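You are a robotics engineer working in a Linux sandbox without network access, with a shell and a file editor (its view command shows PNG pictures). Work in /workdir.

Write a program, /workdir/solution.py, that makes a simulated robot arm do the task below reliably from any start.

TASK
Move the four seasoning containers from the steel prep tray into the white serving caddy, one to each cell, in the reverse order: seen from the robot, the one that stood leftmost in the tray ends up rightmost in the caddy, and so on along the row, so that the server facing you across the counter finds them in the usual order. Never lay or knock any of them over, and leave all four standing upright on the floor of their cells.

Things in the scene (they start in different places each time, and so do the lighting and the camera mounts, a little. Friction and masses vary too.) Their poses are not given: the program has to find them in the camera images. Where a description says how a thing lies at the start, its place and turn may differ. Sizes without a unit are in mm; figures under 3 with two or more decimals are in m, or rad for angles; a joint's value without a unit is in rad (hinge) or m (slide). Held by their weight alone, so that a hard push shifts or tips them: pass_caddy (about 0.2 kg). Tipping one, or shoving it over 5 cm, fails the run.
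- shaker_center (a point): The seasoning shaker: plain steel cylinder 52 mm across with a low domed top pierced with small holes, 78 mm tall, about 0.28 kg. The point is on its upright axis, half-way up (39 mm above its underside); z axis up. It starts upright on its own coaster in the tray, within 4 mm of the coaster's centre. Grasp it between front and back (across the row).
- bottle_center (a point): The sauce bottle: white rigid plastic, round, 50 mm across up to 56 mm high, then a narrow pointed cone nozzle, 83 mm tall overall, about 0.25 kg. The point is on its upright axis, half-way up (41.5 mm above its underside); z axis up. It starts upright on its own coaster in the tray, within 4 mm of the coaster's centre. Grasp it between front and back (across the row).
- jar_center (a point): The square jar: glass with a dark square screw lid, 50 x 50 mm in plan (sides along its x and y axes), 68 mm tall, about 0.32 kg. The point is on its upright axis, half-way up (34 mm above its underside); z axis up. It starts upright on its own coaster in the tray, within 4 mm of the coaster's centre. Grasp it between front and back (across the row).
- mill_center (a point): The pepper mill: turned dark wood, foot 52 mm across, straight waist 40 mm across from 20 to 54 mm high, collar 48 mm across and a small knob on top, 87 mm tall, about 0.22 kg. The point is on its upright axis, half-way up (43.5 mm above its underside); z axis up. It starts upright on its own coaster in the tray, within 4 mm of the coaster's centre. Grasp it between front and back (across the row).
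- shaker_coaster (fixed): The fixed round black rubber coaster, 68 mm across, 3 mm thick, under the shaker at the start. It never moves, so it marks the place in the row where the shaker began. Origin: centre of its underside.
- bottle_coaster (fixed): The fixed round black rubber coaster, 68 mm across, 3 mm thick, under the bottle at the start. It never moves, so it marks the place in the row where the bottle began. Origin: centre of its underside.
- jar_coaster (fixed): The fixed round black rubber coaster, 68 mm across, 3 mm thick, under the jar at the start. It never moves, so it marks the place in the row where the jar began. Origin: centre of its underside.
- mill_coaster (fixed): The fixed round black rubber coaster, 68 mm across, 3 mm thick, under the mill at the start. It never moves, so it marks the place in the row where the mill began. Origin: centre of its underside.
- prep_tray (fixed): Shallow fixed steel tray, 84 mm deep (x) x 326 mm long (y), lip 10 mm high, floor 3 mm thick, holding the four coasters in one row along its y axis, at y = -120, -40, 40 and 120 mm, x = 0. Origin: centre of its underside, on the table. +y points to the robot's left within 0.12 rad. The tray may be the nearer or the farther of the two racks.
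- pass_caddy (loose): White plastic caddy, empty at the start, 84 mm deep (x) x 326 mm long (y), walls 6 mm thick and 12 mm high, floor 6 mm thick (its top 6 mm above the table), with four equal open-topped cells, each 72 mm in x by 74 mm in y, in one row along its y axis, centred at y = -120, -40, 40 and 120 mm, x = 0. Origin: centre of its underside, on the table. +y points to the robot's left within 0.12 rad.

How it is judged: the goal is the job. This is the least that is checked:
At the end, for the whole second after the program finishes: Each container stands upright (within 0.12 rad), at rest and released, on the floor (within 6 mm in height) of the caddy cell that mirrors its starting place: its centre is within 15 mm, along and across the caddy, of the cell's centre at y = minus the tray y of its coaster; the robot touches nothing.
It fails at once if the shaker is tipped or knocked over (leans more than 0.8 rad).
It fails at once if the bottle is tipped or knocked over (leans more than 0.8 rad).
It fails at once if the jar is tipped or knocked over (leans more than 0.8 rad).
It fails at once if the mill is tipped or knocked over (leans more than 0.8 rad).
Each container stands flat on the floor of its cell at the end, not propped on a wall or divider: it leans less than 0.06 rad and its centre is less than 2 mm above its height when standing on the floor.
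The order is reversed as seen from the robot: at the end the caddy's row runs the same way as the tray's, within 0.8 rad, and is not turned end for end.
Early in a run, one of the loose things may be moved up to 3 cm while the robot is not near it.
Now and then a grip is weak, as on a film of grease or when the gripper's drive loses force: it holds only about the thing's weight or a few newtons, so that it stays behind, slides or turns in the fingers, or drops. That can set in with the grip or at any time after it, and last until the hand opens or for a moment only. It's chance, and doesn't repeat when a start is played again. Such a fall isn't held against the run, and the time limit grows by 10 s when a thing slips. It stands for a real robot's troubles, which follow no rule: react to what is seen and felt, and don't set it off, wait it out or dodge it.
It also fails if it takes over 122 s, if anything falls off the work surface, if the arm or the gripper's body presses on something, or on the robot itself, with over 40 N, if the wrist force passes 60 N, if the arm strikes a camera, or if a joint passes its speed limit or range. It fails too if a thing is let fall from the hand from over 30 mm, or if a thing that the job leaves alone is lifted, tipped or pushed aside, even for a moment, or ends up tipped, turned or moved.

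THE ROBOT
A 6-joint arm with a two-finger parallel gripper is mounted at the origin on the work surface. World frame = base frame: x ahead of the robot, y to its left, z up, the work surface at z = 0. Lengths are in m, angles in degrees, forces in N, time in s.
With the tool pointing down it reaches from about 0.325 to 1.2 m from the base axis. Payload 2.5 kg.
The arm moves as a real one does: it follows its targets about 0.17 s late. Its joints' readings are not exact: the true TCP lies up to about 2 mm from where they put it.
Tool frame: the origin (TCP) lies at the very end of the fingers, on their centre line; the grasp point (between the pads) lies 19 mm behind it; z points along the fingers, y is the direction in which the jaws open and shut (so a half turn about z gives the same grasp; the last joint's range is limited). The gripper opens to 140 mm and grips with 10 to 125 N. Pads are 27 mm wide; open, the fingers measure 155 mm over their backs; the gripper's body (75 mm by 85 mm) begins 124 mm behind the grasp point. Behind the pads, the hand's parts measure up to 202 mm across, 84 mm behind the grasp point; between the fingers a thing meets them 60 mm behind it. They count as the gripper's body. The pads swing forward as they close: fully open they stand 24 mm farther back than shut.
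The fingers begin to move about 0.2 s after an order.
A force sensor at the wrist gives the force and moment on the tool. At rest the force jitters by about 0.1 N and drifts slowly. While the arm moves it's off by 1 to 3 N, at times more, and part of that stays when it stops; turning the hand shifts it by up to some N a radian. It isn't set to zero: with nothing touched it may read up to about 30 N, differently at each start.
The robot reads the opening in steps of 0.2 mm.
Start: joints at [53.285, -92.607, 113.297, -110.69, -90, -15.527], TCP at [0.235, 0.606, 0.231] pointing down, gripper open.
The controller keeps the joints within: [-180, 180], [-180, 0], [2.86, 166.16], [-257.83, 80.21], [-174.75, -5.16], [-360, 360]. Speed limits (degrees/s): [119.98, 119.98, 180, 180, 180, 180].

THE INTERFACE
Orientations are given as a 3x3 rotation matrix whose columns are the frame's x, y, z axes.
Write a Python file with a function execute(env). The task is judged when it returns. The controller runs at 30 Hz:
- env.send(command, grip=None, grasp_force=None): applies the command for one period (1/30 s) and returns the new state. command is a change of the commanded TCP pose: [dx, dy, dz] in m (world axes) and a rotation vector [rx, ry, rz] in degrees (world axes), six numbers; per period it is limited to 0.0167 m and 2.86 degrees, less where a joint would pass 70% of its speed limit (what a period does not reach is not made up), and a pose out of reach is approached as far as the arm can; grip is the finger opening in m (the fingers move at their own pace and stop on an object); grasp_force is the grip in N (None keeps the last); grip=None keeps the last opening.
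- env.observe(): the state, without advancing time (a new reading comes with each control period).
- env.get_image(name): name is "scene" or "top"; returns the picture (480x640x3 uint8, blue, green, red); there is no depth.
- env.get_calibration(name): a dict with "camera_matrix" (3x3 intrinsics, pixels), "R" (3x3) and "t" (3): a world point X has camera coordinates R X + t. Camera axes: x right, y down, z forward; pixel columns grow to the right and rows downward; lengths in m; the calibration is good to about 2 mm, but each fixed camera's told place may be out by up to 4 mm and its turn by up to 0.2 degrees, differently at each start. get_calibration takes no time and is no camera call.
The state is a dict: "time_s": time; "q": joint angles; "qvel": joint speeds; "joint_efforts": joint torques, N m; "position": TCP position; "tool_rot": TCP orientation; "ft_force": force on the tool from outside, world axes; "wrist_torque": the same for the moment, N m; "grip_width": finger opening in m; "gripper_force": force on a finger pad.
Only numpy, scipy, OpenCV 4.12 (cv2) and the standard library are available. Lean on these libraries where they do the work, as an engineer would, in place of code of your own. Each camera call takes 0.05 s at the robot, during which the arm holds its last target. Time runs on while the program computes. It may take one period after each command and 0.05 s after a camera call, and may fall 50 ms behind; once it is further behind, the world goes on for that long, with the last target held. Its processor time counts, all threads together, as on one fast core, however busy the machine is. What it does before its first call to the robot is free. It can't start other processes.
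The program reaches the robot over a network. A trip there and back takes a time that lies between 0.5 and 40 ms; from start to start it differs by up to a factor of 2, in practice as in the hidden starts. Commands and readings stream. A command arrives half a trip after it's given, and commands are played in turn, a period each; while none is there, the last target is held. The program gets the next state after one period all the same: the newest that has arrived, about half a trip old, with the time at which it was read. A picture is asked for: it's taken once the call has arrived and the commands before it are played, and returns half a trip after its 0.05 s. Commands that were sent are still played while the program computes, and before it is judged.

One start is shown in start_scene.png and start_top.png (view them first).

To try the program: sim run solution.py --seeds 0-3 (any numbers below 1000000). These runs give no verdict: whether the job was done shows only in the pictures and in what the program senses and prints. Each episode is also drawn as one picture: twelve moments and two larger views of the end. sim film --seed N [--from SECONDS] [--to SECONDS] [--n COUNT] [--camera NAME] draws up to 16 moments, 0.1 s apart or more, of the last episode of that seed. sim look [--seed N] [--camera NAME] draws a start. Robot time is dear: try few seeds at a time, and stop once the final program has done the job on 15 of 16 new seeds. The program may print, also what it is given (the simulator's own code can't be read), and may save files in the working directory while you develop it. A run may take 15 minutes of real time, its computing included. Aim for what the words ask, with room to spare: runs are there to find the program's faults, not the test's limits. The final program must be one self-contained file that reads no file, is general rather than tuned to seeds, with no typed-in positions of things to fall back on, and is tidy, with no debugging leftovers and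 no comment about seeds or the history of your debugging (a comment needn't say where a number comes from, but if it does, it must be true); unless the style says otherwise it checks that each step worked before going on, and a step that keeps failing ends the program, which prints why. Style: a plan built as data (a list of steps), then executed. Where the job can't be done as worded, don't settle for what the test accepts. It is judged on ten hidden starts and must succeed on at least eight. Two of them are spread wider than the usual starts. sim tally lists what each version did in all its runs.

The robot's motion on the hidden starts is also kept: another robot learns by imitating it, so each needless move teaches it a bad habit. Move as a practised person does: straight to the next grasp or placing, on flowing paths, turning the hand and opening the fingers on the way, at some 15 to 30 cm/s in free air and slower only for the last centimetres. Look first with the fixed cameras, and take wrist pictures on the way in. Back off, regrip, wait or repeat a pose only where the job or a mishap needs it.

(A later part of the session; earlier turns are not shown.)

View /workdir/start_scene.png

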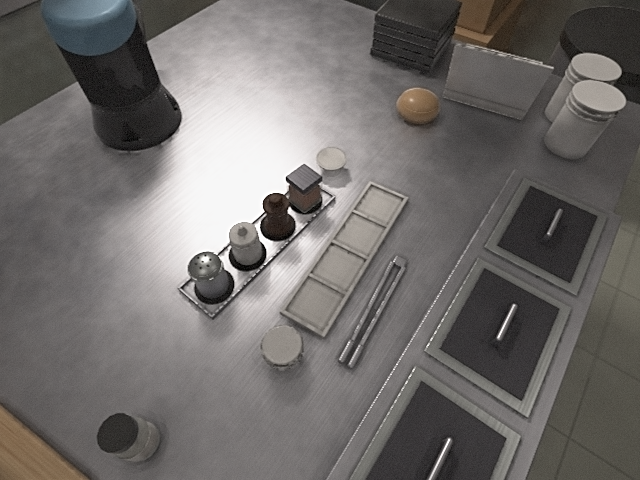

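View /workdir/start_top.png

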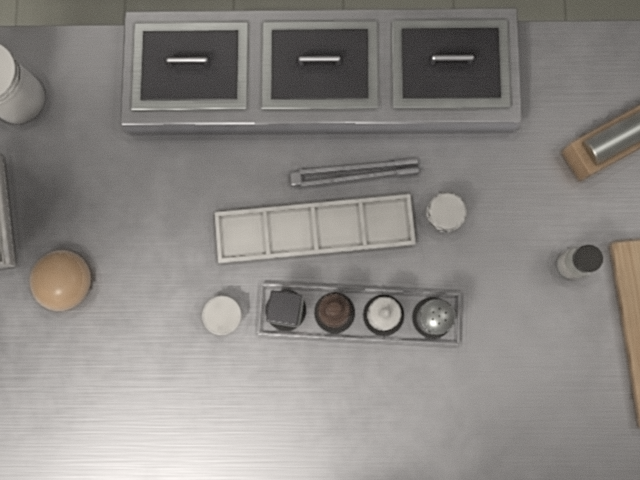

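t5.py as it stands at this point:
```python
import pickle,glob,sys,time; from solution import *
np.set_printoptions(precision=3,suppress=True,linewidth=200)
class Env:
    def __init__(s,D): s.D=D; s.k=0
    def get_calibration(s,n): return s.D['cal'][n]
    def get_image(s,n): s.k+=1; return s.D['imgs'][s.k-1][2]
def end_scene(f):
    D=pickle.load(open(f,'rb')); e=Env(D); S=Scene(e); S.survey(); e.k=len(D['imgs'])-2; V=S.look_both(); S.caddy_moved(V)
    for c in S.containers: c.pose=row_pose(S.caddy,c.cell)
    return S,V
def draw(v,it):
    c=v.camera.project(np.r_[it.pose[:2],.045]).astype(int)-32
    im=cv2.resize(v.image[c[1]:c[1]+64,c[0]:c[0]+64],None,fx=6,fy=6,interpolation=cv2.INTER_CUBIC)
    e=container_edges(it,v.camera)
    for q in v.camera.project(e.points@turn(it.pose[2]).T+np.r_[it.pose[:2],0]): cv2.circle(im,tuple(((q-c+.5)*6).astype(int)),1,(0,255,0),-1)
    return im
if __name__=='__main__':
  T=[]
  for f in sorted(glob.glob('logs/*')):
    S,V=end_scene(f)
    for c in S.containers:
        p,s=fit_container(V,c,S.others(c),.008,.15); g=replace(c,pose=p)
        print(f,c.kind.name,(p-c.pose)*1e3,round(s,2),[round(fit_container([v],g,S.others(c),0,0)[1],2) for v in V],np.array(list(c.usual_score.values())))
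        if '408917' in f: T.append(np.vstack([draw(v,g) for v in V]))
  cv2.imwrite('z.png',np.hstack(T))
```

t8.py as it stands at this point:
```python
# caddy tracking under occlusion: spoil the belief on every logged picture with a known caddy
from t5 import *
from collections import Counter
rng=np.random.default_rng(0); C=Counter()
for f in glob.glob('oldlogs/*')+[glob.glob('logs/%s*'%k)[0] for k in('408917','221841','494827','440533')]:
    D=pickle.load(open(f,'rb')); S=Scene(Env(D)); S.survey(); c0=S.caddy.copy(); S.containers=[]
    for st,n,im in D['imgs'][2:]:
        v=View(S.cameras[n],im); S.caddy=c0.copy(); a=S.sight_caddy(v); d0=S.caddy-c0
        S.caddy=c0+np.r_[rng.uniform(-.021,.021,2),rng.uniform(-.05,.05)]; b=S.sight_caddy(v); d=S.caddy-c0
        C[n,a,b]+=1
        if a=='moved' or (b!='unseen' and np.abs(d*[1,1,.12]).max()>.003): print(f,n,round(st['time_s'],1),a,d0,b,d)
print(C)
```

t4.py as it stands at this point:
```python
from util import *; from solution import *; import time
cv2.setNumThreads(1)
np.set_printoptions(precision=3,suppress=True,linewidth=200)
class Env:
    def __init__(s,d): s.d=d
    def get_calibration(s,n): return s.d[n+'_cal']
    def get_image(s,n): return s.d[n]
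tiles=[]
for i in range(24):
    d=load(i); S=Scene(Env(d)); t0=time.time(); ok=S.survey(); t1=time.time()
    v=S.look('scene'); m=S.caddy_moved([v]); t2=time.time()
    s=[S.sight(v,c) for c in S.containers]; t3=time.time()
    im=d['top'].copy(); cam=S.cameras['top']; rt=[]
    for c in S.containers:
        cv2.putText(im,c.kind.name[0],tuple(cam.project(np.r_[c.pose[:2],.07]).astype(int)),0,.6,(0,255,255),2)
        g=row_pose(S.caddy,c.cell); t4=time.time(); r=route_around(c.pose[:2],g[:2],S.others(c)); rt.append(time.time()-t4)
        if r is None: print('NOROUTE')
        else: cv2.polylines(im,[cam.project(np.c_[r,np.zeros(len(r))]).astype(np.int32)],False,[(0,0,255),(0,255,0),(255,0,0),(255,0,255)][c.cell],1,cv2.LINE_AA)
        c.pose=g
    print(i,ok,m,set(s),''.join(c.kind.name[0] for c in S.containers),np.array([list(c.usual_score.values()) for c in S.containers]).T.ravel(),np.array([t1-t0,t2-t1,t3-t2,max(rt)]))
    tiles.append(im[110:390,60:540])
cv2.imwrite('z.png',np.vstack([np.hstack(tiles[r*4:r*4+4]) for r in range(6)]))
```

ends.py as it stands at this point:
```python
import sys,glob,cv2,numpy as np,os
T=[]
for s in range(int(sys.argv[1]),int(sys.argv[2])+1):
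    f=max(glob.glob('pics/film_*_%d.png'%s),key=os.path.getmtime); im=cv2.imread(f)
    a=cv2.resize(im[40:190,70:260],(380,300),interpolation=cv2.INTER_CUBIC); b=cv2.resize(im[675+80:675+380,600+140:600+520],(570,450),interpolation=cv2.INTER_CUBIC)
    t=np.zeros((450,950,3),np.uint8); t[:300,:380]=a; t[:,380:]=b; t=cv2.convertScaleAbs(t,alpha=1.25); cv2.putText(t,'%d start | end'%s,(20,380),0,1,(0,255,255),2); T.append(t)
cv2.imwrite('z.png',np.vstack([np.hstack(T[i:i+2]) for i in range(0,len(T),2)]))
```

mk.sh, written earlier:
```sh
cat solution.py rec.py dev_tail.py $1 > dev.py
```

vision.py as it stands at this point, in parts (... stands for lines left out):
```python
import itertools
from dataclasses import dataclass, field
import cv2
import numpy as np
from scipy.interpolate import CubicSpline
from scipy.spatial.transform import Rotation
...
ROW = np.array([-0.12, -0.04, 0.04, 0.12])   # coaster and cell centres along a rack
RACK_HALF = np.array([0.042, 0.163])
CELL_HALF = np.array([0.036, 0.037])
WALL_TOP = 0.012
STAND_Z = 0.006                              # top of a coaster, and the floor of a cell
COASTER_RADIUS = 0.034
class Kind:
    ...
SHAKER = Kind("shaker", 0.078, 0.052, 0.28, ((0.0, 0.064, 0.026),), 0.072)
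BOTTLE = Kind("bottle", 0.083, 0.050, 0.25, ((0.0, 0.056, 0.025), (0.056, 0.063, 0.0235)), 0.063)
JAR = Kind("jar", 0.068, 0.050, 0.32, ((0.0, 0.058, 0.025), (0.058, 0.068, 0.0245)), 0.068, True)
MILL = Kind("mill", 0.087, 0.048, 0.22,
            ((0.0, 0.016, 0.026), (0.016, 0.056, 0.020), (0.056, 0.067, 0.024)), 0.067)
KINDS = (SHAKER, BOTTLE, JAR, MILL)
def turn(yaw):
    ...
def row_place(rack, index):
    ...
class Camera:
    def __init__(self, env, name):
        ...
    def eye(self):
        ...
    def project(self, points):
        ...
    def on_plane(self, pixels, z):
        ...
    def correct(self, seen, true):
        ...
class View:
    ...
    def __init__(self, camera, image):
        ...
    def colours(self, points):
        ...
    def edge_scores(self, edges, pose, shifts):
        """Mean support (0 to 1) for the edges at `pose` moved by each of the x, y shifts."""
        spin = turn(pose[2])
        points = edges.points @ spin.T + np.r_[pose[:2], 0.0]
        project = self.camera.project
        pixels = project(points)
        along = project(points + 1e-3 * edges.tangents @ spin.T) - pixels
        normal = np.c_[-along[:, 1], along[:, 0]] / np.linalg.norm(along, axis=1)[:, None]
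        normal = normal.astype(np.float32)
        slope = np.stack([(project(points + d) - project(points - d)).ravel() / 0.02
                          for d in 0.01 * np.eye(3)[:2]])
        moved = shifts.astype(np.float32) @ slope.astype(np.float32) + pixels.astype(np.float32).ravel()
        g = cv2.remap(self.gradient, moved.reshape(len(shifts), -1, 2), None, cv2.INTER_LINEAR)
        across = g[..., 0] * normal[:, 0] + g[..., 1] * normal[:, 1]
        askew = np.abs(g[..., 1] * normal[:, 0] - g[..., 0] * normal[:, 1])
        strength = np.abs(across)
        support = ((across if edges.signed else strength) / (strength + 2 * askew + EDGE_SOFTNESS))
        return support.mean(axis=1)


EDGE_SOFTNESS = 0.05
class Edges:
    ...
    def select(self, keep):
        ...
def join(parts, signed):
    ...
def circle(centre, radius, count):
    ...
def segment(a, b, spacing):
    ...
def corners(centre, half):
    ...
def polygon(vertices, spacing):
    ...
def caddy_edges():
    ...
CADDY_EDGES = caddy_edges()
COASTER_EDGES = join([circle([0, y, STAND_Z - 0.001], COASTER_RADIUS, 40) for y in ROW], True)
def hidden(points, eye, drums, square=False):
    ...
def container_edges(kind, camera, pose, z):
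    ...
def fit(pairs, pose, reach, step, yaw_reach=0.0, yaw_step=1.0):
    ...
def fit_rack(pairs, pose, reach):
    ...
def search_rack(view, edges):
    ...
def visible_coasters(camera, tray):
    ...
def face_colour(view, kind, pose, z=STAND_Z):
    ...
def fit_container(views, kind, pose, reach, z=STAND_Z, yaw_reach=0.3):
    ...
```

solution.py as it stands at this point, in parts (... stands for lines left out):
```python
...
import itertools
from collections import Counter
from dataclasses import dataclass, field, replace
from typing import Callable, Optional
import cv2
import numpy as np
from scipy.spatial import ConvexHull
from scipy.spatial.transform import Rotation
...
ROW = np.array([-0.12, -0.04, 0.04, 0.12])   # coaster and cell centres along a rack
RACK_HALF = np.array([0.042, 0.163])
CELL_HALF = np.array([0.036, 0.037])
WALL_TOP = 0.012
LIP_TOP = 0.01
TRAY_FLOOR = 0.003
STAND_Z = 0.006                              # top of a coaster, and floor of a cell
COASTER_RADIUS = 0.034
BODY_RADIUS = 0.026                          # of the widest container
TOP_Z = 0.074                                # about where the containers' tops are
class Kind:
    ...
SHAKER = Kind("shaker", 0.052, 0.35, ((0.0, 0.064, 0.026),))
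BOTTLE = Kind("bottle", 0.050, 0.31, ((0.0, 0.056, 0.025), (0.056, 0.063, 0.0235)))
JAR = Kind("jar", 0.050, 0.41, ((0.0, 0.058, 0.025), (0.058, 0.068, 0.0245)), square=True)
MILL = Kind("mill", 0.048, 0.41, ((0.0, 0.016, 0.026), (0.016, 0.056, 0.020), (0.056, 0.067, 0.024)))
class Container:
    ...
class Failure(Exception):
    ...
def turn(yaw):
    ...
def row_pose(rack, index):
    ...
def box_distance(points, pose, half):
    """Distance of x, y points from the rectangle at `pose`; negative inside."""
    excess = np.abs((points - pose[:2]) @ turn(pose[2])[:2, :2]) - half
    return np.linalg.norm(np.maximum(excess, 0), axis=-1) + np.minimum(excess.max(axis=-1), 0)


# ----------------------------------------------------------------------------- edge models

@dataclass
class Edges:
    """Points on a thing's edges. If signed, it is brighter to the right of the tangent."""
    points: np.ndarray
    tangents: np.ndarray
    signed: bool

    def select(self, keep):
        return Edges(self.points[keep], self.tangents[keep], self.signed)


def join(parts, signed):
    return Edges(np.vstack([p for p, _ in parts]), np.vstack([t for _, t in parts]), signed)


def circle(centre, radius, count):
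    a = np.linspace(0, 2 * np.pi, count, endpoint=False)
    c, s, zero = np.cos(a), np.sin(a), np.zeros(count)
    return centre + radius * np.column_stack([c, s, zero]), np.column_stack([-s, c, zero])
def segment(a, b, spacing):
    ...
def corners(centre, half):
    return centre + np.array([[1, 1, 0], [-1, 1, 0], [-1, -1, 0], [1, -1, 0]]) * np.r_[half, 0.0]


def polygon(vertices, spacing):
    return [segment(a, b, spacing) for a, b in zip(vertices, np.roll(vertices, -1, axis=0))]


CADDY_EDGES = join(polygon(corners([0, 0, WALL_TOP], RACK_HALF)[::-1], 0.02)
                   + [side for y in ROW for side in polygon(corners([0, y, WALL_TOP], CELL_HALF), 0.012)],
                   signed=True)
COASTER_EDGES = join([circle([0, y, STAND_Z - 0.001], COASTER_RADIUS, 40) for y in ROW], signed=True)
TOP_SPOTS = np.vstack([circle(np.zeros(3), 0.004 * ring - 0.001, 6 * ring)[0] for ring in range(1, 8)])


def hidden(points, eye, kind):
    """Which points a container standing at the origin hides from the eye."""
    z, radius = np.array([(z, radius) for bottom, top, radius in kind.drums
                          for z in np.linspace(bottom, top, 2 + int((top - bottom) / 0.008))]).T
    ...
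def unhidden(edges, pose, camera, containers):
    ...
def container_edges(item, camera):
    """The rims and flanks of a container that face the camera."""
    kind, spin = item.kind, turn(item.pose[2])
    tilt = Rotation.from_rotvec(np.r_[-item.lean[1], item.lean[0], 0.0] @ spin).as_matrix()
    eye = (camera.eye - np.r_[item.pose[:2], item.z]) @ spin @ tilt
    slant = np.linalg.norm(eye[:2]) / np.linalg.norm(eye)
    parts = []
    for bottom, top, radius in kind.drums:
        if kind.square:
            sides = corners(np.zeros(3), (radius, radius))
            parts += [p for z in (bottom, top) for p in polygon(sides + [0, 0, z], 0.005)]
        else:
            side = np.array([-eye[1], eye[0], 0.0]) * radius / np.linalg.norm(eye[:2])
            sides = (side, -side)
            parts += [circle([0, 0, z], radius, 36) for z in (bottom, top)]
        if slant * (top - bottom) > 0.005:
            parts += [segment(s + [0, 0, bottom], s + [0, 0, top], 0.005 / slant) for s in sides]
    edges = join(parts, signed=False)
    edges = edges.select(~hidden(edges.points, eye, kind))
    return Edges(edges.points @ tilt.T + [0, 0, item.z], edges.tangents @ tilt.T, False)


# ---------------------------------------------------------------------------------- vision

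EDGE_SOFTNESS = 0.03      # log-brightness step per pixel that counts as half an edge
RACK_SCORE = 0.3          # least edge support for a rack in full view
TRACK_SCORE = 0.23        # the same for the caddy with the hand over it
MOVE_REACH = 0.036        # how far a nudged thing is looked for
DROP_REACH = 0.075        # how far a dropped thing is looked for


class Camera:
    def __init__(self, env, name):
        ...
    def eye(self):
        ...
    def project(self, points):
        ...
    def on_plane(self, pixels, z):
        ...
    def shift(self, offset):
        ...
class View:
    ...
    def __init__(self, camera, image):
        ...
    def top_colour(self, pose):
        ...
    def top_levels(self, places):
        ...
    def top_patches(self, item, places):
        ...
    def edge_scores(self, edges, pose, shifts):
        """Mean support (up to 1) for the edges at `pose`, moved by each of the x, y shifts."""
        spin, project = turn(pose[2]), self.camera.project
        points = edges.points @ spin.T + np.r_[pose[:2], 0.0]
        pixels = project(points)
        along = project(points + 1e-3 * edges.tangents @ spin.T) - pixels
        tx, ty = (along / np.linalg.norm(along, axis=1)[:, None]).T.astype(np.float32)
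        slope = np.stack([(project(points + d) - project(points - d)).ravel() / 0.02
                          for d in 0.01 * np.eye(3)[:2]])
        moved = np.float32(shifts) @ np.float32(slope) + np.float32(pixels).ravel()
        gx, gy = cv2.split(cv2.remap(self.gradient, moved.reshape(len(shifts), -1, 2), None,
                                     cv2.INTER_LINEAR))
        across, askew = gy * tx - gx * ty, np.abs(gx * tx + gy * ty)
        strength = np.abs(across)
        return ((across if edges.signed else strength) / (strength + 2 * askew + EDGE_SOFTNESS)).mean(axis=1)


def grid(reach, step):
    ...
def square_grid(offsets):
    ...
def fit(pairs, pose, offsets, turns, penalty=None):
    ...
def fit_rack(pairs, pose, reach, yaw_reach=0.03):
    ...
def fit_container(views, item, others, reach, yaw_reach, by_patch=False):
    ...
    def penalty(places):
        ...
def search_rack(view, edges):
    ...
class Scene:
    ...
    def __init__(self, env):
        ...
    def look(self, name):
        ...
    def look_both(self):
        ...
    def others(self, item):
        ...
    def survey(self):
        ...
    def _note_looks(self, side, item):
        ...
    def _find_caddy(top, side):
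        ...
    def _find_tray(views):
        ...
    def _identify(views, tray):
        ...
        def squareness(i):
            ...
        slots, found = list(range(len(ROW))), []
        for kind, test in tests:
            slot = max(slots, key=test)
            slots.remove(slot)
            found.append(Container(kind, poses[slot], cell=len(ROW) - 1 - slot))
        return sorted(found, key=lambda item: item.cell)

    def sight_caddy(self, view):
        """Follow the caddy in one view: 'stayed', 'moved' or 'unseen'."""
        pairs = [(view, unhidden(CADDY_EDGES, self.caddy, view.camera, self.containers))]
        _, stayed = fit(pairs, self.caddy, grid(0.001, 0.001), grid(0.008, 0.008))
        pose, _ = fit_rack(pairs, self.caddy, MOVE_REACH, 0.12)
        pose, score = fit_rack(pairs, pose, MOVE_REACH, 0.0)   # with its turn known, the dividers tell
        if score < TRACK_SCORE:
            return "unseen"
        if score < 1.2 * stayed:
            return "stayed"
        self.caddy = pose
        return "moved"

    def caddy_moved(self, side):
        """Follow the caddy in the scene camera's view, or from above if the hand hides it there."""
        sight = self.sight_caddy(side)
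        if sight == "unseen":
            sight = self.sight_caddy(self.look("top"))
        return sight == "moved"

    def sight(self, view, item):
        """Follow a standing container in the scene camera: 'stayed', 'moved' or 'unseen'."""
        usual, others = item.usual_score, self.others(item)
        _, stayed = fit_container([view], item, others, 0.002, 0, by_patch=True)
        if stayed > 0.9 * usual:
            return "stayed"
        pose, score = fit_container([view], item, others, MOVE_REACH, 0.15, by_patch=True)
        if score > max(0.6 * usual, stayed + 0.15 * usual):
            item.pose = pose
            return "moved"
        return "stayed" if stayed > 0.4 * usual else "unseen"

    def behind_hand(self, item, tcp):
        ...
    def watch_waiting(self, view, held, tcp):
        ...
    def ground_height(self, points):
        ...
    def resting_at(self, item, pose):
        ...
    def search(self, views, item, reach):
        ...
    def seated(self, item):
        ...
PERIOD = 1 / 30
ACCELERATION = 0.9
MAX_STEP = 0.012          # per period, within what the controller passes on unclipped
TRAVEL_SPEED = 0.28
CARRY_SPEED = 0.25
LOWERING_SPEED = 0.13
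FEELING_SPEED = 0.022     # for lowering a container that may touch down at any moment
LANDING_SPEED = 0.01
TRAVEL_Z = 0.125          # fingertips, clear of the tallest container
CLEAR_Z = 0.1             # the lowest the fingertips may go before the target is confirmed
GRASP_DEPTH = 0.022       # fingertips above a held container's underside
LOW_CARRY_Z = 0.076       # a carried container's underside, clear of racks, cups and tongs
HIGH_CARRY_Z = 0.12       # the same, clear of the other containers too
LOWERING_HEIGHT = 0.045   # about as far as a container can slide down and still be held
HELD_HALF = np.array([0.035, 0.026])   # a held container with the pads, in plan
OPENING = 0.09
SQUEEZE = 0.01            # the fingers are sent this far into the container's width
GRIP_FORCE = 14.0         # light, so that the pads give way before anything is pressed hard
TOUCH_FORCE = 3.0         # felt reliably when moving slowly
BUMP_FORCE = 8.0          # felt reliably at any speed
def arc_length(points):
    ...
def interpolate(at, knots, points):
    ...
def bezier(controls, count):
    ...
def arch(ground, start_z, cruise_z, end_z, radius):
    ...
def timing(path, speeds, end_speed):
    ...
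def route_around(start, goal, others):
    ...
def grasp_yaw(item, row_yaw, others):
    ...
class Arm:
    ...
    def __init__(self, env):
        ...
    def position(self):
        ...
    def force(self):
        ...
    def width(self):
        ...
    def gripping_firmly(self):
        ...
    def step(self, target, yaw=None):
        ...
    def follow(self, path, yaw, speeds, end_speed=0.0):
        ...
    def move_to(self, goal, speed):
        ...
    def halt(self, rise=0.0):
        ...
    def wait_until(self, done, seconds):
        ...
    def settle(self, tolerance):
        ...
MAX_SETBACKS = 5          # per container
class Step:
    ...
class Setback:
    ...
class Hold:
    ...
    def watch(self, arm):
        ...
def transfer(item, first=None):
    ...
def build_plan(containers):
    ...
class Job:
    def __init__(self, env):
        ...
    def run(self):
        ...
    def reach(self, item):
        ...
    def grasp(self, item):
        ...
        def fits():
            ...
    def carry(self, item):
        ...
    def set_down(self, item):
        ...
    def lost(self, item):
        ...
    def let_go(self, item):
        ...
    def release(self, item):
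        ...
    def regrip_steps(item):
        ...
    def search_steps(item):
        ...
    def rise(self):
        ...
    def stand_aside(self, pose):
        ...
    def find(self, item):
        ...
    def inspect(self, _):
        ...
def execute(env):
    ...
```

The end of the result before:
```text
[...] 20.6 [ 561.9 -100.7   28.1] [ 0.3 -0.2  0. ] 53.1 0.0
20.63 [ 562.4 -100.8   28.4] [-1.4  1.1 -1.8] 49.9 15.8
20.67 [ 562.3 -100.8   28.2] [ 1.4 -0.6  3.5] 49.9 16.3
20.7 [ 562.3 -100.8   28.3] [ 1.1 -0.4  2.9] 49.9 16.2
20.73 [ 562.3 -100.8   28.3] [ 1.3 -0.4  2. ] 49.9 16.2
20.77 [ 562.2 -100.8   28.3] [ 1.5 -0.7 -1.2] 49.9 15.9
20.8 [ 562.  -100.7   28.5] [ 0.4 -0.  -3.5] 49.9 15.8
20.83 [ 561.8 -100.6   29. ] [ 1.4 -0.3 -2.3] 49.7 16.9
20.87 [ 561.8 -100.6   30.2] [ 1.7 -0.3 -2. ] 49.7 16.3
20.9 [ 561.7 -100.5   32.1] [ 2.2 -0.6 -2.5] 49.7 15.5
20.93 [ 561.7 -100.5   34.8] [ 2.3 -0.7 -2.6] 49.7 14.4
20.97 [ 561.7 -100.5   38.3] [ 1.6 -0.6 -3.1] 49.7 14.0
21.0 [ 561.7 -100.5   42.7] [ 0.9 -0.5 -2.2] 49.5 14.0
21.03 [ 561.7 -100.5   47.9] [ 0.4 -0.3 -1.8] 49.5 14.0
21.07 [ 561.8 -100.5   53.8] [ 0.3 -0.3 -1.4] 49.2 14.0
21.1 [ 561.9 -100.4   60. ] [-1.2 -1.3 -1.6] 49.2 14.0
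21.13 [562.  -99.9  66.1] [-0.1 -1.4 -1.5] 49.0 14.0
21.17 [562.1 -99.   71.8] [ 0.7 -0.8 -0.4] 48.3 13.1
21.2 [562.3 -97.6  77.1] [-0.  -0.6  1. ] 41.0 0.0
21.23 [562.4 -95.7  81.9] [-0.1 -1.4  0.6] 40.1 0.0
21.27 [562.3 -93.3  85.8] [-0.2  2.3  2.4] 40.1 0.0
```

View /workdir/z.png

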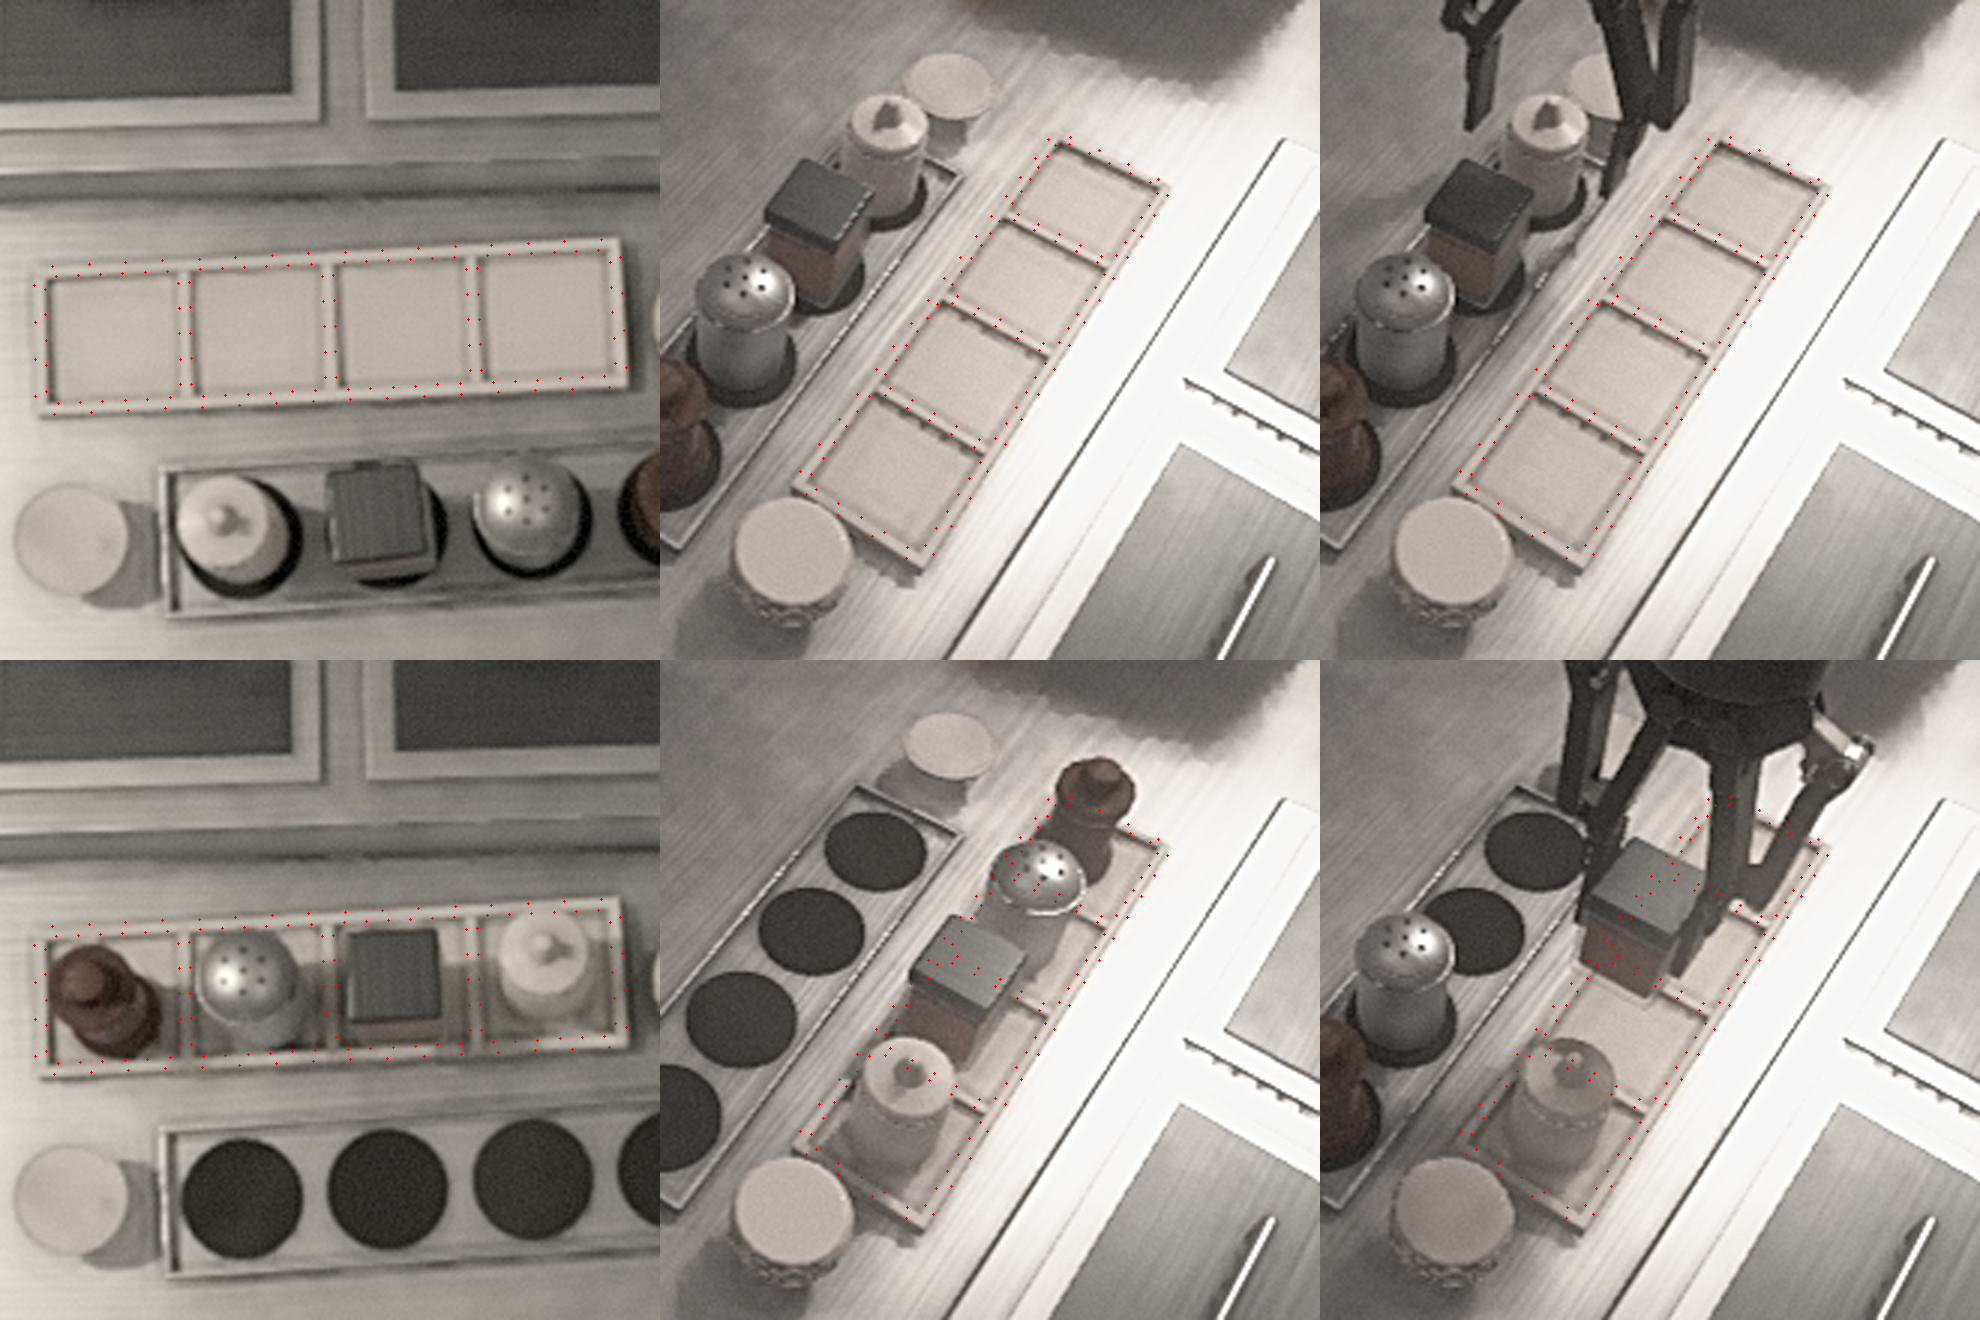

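```bash
cd /workdir; python3 - <<'E'
s=open('solution.py').read()
def rep(a,b):
    global s
    assert s.count(a)==1,a
    s=s.replace(a,b)
rep('''If signed, it is brighter to the right of the tangent."""''','''At the signed ones it is brighter to the right of the tangent."""''')
rep("    signed: bool\n","    signed: np.ndarray\n")
rep("self.tangents[keep], self.signed)","self.tangents[keep], self.signed[keep])")
rep('''def join(parts, signed):
    return Edges(np.vstack([p for p, _ in parts]), np.vstack([t for _, t in parts]), signed)
''','''def join(signed=(), unsigned=()):
    """Edges from lists of (points, tangents)."""
    points, tangents = (np.vstack(arrays) for arrays in zip(*signed, *unsigned))
    return Edges(points, tangents, np.arange(len(points)) < sum(len(p) for p, _ in signed))
''')
a=s.index("CADDY_EDGES = "); b=s.index("TOP_SPOTS =")
s=s[:a]+'''# A wall's top is brighter than the shade inside a cell, but glare can make the table brighter still.
CADDY_EDGES = join(signed=[side for y in ROW for side in polygon(corners([0, y, WALL_TOP], CELL_HALF), 0.012)],
                   unsigned=polygon(corners([0, 0, WALL_TOP], RACK_HALF)[::-1], 0.02))
COASTER_EDGES = join(signed=[circle([0, y, STAND_Z - 0.001], COASTER_RADIUS, 40) for y in ROW])
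'''+s[b:]
rep("join(parts, signed=False)","join(unsigned=parts)")
rep("edges.tangents @ tilt.T, False)","edges.tangents @ tilt.T, edges.signed)")
rep("((across if edges.signed else strength) / (strength + 2 * askew + EDGE_SOFTNESS)).mean(axis=1)","support.mean(axis=1)")
rep("        strength = np.abs(across)\n","        strength = np.abs(across)\n        support = np.where(edges.signed, across, strength) / (strength + 2 * askew + EDGE_SOFTNESS)\n")
open('solution.py','w').write(s)
E
cat > t12.py <<'E'
from t5 import *
import solution
E0=CADDY_EDGES
V={'signed':Edges(E0.points,E0.tangents,np.ones(len(E0.points),bool)),'mixed':E0,'inner':E0.select(E0.signed)}
ks=('408917','221841','494827','440533','328888','460957','527267','387532','176573','453519','216481','415111','592931')
R={k:[] for k in list(V)+['learn']}
for k in ks:
    D=pickle.load(open(glob.glob('logs/%s*'%k)[0],'rb')); S=Scene(Env(D)); S.survey(); P=[c.pose.copy() for c in S.containers]; c0=S.caddy
    TG=[l['time_s'] for l,m in zip(D['log'][1:],D['log']) if l['grip']>.06>m['grip'] and np.linalg.norm(l['position'][:2]-c0[:2])<.15 and box_distance(l['position'][:2],c0,RACK_HALF)<0]
    for st,n,im in D['imgs']:
        v=View(S.cameras[n],im)
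        for m,cc in enumerate(S.containers): cc.pose=P[m].copy() if m>=len(TG) or st['time_s']<TG[m]-.1 else row_pose(c0,m)
        for name,E in V.items():
            pr=[(v,unhidden(E,c0,v.camera,S.containers))]
            stay=fit(pr,c0,grid(.001,.001),grid(.008,.008))[1]
            far=fit(pr,c0,grid(.036,.0015),grid(.03,.015),lambda p:1.*(np.linalg.norm(p-c0[:2],axis=1)<.005))[1]
            R[name].append((stay,far,n=='top',k=='216481'))
for name in V:
    r=np.array(R[name]); w=r[:,1]>1.0*r[:,0]
    print(name,len(r),'alias wins',w.sum(),'median',np.median(r[:,:2],axis=0)); print(r[w][np.argsort(-r[w,1])][:8].T)
E
OMP_NUM_THREADS=1 python3 t12.py
```

```text
signed 276 alias wins 23 median [0.521 0.385]
[[0.348 0.341 0.266 0.267 0.263 0.268 0.265 0.261]
 [0.35  0.348 0.326 0.323 0.321 0.321 0.32  0.318]
 [0.    0.    0.    0.    0.    0.    0.    0.   ]
 [1.    1.    1.    1.    1.    1.    1.    1.   ]]
mixed 276 alias wins 4 median [0.571 0.44 ]
[[0.285 0.225 0.15  0.182]
 [0.316 0.23  0.213 0.195]
 [0.    0.    0.    0.   ]
 [0.    0.    0.    0.   ]]
inner 276 alias wins 10 median [0.534 0.406]
[[0.334 0.356 0.295 0.256 0.175 0.244 0.174 0.087]
 [0.377 0.375 0.322 0.28  0.257 0.257 0.181 0.174]
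 [0.    0.    0.    0.    0.    0.    0.    0.   ]
 [0.    0.    0.    0.    0.    1.    0.    0.   ]]
```

```bash
cd /workdir; python3 - <<'E'
s=open('solution.py').read()
a=s.index("    def sight_caddy"); b=s.index("    def sight(")
s=s[:a]+'''    def _fit_caddy(self, views):
        """The caddy's best pose nearby, the support for that, and the support for its old pose."""
        pairs = [(view, unhidden(CADDY_EDGES, self.caddy, view.camera, self.containers)) for view in views]
        _, stayed = fit(pairs, self.caddy, grid(0.001, 0.001), grid(0.008, 0.008))
        pose, _ = fit_rack(pairs, self.caddy, MOVE_REACH, 0.12)
        pose, score = fit_rack(pairs, pose, MOVE_REACH, 0.0)   # with its turn known, the dividers tell
        return pose, score, stayed

    def caddy_moved(self, side):
        """Follow the caddy. The scene camera may confirm its place; a move takes both cameras."""
        _, score, stayed = self._fit_caddy([side])
        if stayed > max(TRACK_SCORE, 0.96 * score):
            return False
        pose, score, stayed = self._fit_caddy([side, self.look("top")])
        if score < max(TRACK_SCORE, 1.12 * stayed):
            return False
        self.caddy = pose
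        return True

'''+s[b:]
s=s.replace("TRACK_SCORE = 0.23 ","TRACK_SCORE = 0.25 ")
open('solution.py','w').write(s)
s=open('dev_tail.py').read()
a=s.index("    o_c="); b=s.index("    o_f=")
s=s[:a]+'''    o_c=sc._fit_caddy
    def cm(vs):
        r=o_c(vs); out.append('C%d:%.2f/%.2f'%(len(vs),r[2],r[1])); return r
    sc._fit_caddy=cm
'''+s[b:]
open('dev_tail.py','w').write(s)
E
cat > t8.py <<'E'
from t5 import *
from collections import Counter
rng=np.random.default_rng(0); C=Counter()
for f in glob.glob('oldlogs/*')+[glob.glob('logs/%s*'%k)[0] for k in('408917','221841','494827','328888','460957','527267','387532','216481','592931')]:
    D=pickle.load(open(f,'rb')); S=Scene(Env(D)); S.survey(); c0=S.caddy.copy(); S.containers=[]; I=D['imgs']
    for j,(st,n,im) in enumerate(I):
        if n!='top': continue
        k=min((k for k in(j-1,j+1) if 0<=k<len(I) and I[k][1]=='scene'),key=lambda k:abs(I[k][0]['time_s']-st['time_s']))
        v=View(S.cameras['scene'],I[k][2]); S.look=lambda n: View(S.cameras['top'],im)
        S.caddy=c0.copy(); a=S.caddy_moved(v); d0=S.caddy-c0
        for sp in (np.r_[rng.uniform(-.021,.021,2),rng.uniform(-.05,.05)],turn(c0[2])[:,1]*rng.uniform(.005,.03)):
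            S.caddy=c0+sp; b=S.caddy_moved(v); d=S.caddy-c0; C[a,b]+=1
            if a or np.abs(d*[1,1,.12]).max()>.0035: print(f,round(st['time_s'],1),a,d0,b,d)
print(C)
E
OMP_NUM_THREADS=1 python3 t8.py; OMP_NUM_THREADS=1 python3 t4.py | awk '{printf "%s:%s%s%s%s ",$1,$2,$3,$4,$5}'; echo; sh mk.sh; sim run dev.py --seeds 1003 | grep -v drawn
```

```text
Counter({(False, True): 161, (False, False): 1})

seed 1003: ran (28.15 s, 0.78 s of it while the program computed)
  peaks (forces smoothed over 0.04 s; joint_speed as a share of its limit): {'wrist_N': 15.06, 'joint_speed': 0.27}
  printed:
    DONE 23.7
    b0.97 C1:0.57/0.57 j1.01 s0.98 m1.00 C1:0.28/0.28 halt@6.4 -0.0| s1.03 m1.01 j1.04 C1:0.56/0.56 s0.96 m1.03 C1:0.39/0.40 halt@11.2 -0.1| s1.01 m1.06 s1.00 C1:0.54/0.55 m1.02 C1:0.46/0.47 halt@16.4 -0.0| m1.04 m1.04 C1:0.55/0.56 C1:0.51/0.52 halt@22.7 -0.0| C1:0.56/0.56
    CHECK bottle (-0.5 1.5) jar (-1.0 0.5) shaker (-1.0 -0.5) mill (0.5 -0.5)
    LOG /workdir/logs/216481_18080.pkl
1 run
Traceback (most recent call last):
  File "/workdir/t4.py", line 11, in <module>
    v=S.look('scene'); m=S.caddy_moved([v]); t2=time.time()
                         ~~~~~~~~~~~~~^^^^^
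  File "/workdir/solution.py", line 418, in caddy_moved
    _, score, stayed = self._fit_caddy([side])
                       ~~~~~~~~~~~~~~~^^^^^^^^
  File "/workdir/solution.py", line 410, in _fit_caddy
    pairs = [(view, unhidden(CADDY_EDGES, self.caddy, view.camera, self.containers)) for view in views]
                                                      ^^^^^^^^^^^
AttributeError: 'list' object has no attribute 'camera'
```

```bash
cd /workdir; sed -i 's/caddy_moved(\[v\])/caddy_moved(v)/' t4.py; OMP_NUM_THREADS=1 python3 t4.py | awk '{printf "%s:%s%s%s%s ",$1,$2,$3,$4,$5}'; echo; sim run solution.py --seeds 2000-2007 | grep -v -e drawn -e printed; python3 ends.py 2000 2007
```

View /workdir/z.png

```text

seed 2000: ran (27.17 s, 0.09 s of it while the program computed)
  peaks (forces smoothed over 0.04 s; joint_speed as a share of its limit): {'wrist_N': 16.57, 'joint_speed': 0.24}
    All four containers stand in the caddy.
seed 2001: ran (26.8 s, 0.1 s of it while the program computed)
  peaks (forces smoothed over 0.04 s; joint_speed as a share of its limit): {'wrist_N': 22.25, 'joint_speed': 0.28}
    All four containers stand in the caddy.
seed 2002: ran (27.47 s, 0.2 s of it while the program computed)
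  peaks (forces smoothed over 0.04 s; joint_speed as a share of its limit): {'wrist_N': 33.9, 'joint_speed': 0.24}
    All four containers stand in the caddy.
seed 2003: ran (27.89 s, 0.09 s of it while the program computed)
  peaks (forces smoothed over 0.04 s; joint_speed as a share of its limit): {'wrist_N': 18.93, 'joint_speed': 0.27}
    All four containers stand in the caddy.
seed 2004: ran (26.61 s, 0.08 s of it while the program computed)
  peaks (forces smoothed over 0.04 s; joint_speed as a share of its limit): {'wrist_N': 16.82, 'joint_speed': 0.25}
    All four containers stand in the caddy.
seed 2005: ran (27.78 s, 0.1 s of it while the program computed)
  peaks (forces smoothed over 0.04 s; joint_speed as a share of its limit): {'wrist_N': 13.61, 'joint_speed': 0.29}
    shaker: it slipped out of the fingers
    All four containers stand in the caddy.
seed 2006: ran (26.43 s, 0.08 s of it while the program computed)
  peaks (forces smoothed over 0.04 s; joint_speed as a share of its limit): {'wrist_N': 13.63, 'joint_speed': 0.3}
    All four containers stand in the caddy.
seed 2007: ran (26.36 s, 0.09 s of it while the program computed)
  peaks (forces smoothed over 0.04 s; joint_speed as a share of its limit): {'wrist_N': 21.67, 'joint_speed': 0.28}
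    All four containers stand in the caddy.
8 run
Traceback (most recent call last):
  File "/workdir/t4.py", line 20, in <module>
    print(i,ok,m,set(s),''.join(c.kind.name[0] for c in S.containers),np.array([list(c.usual_score.values()) for c in S.containers]).T.ravel(),np.array([t1-t0,t2-t1,t3-t2,max(rt)]))
                                                                                     ^^^^^^^^^^^^^^^^^^^^
AttributeError: 'float' object has no attribute 'values'
```

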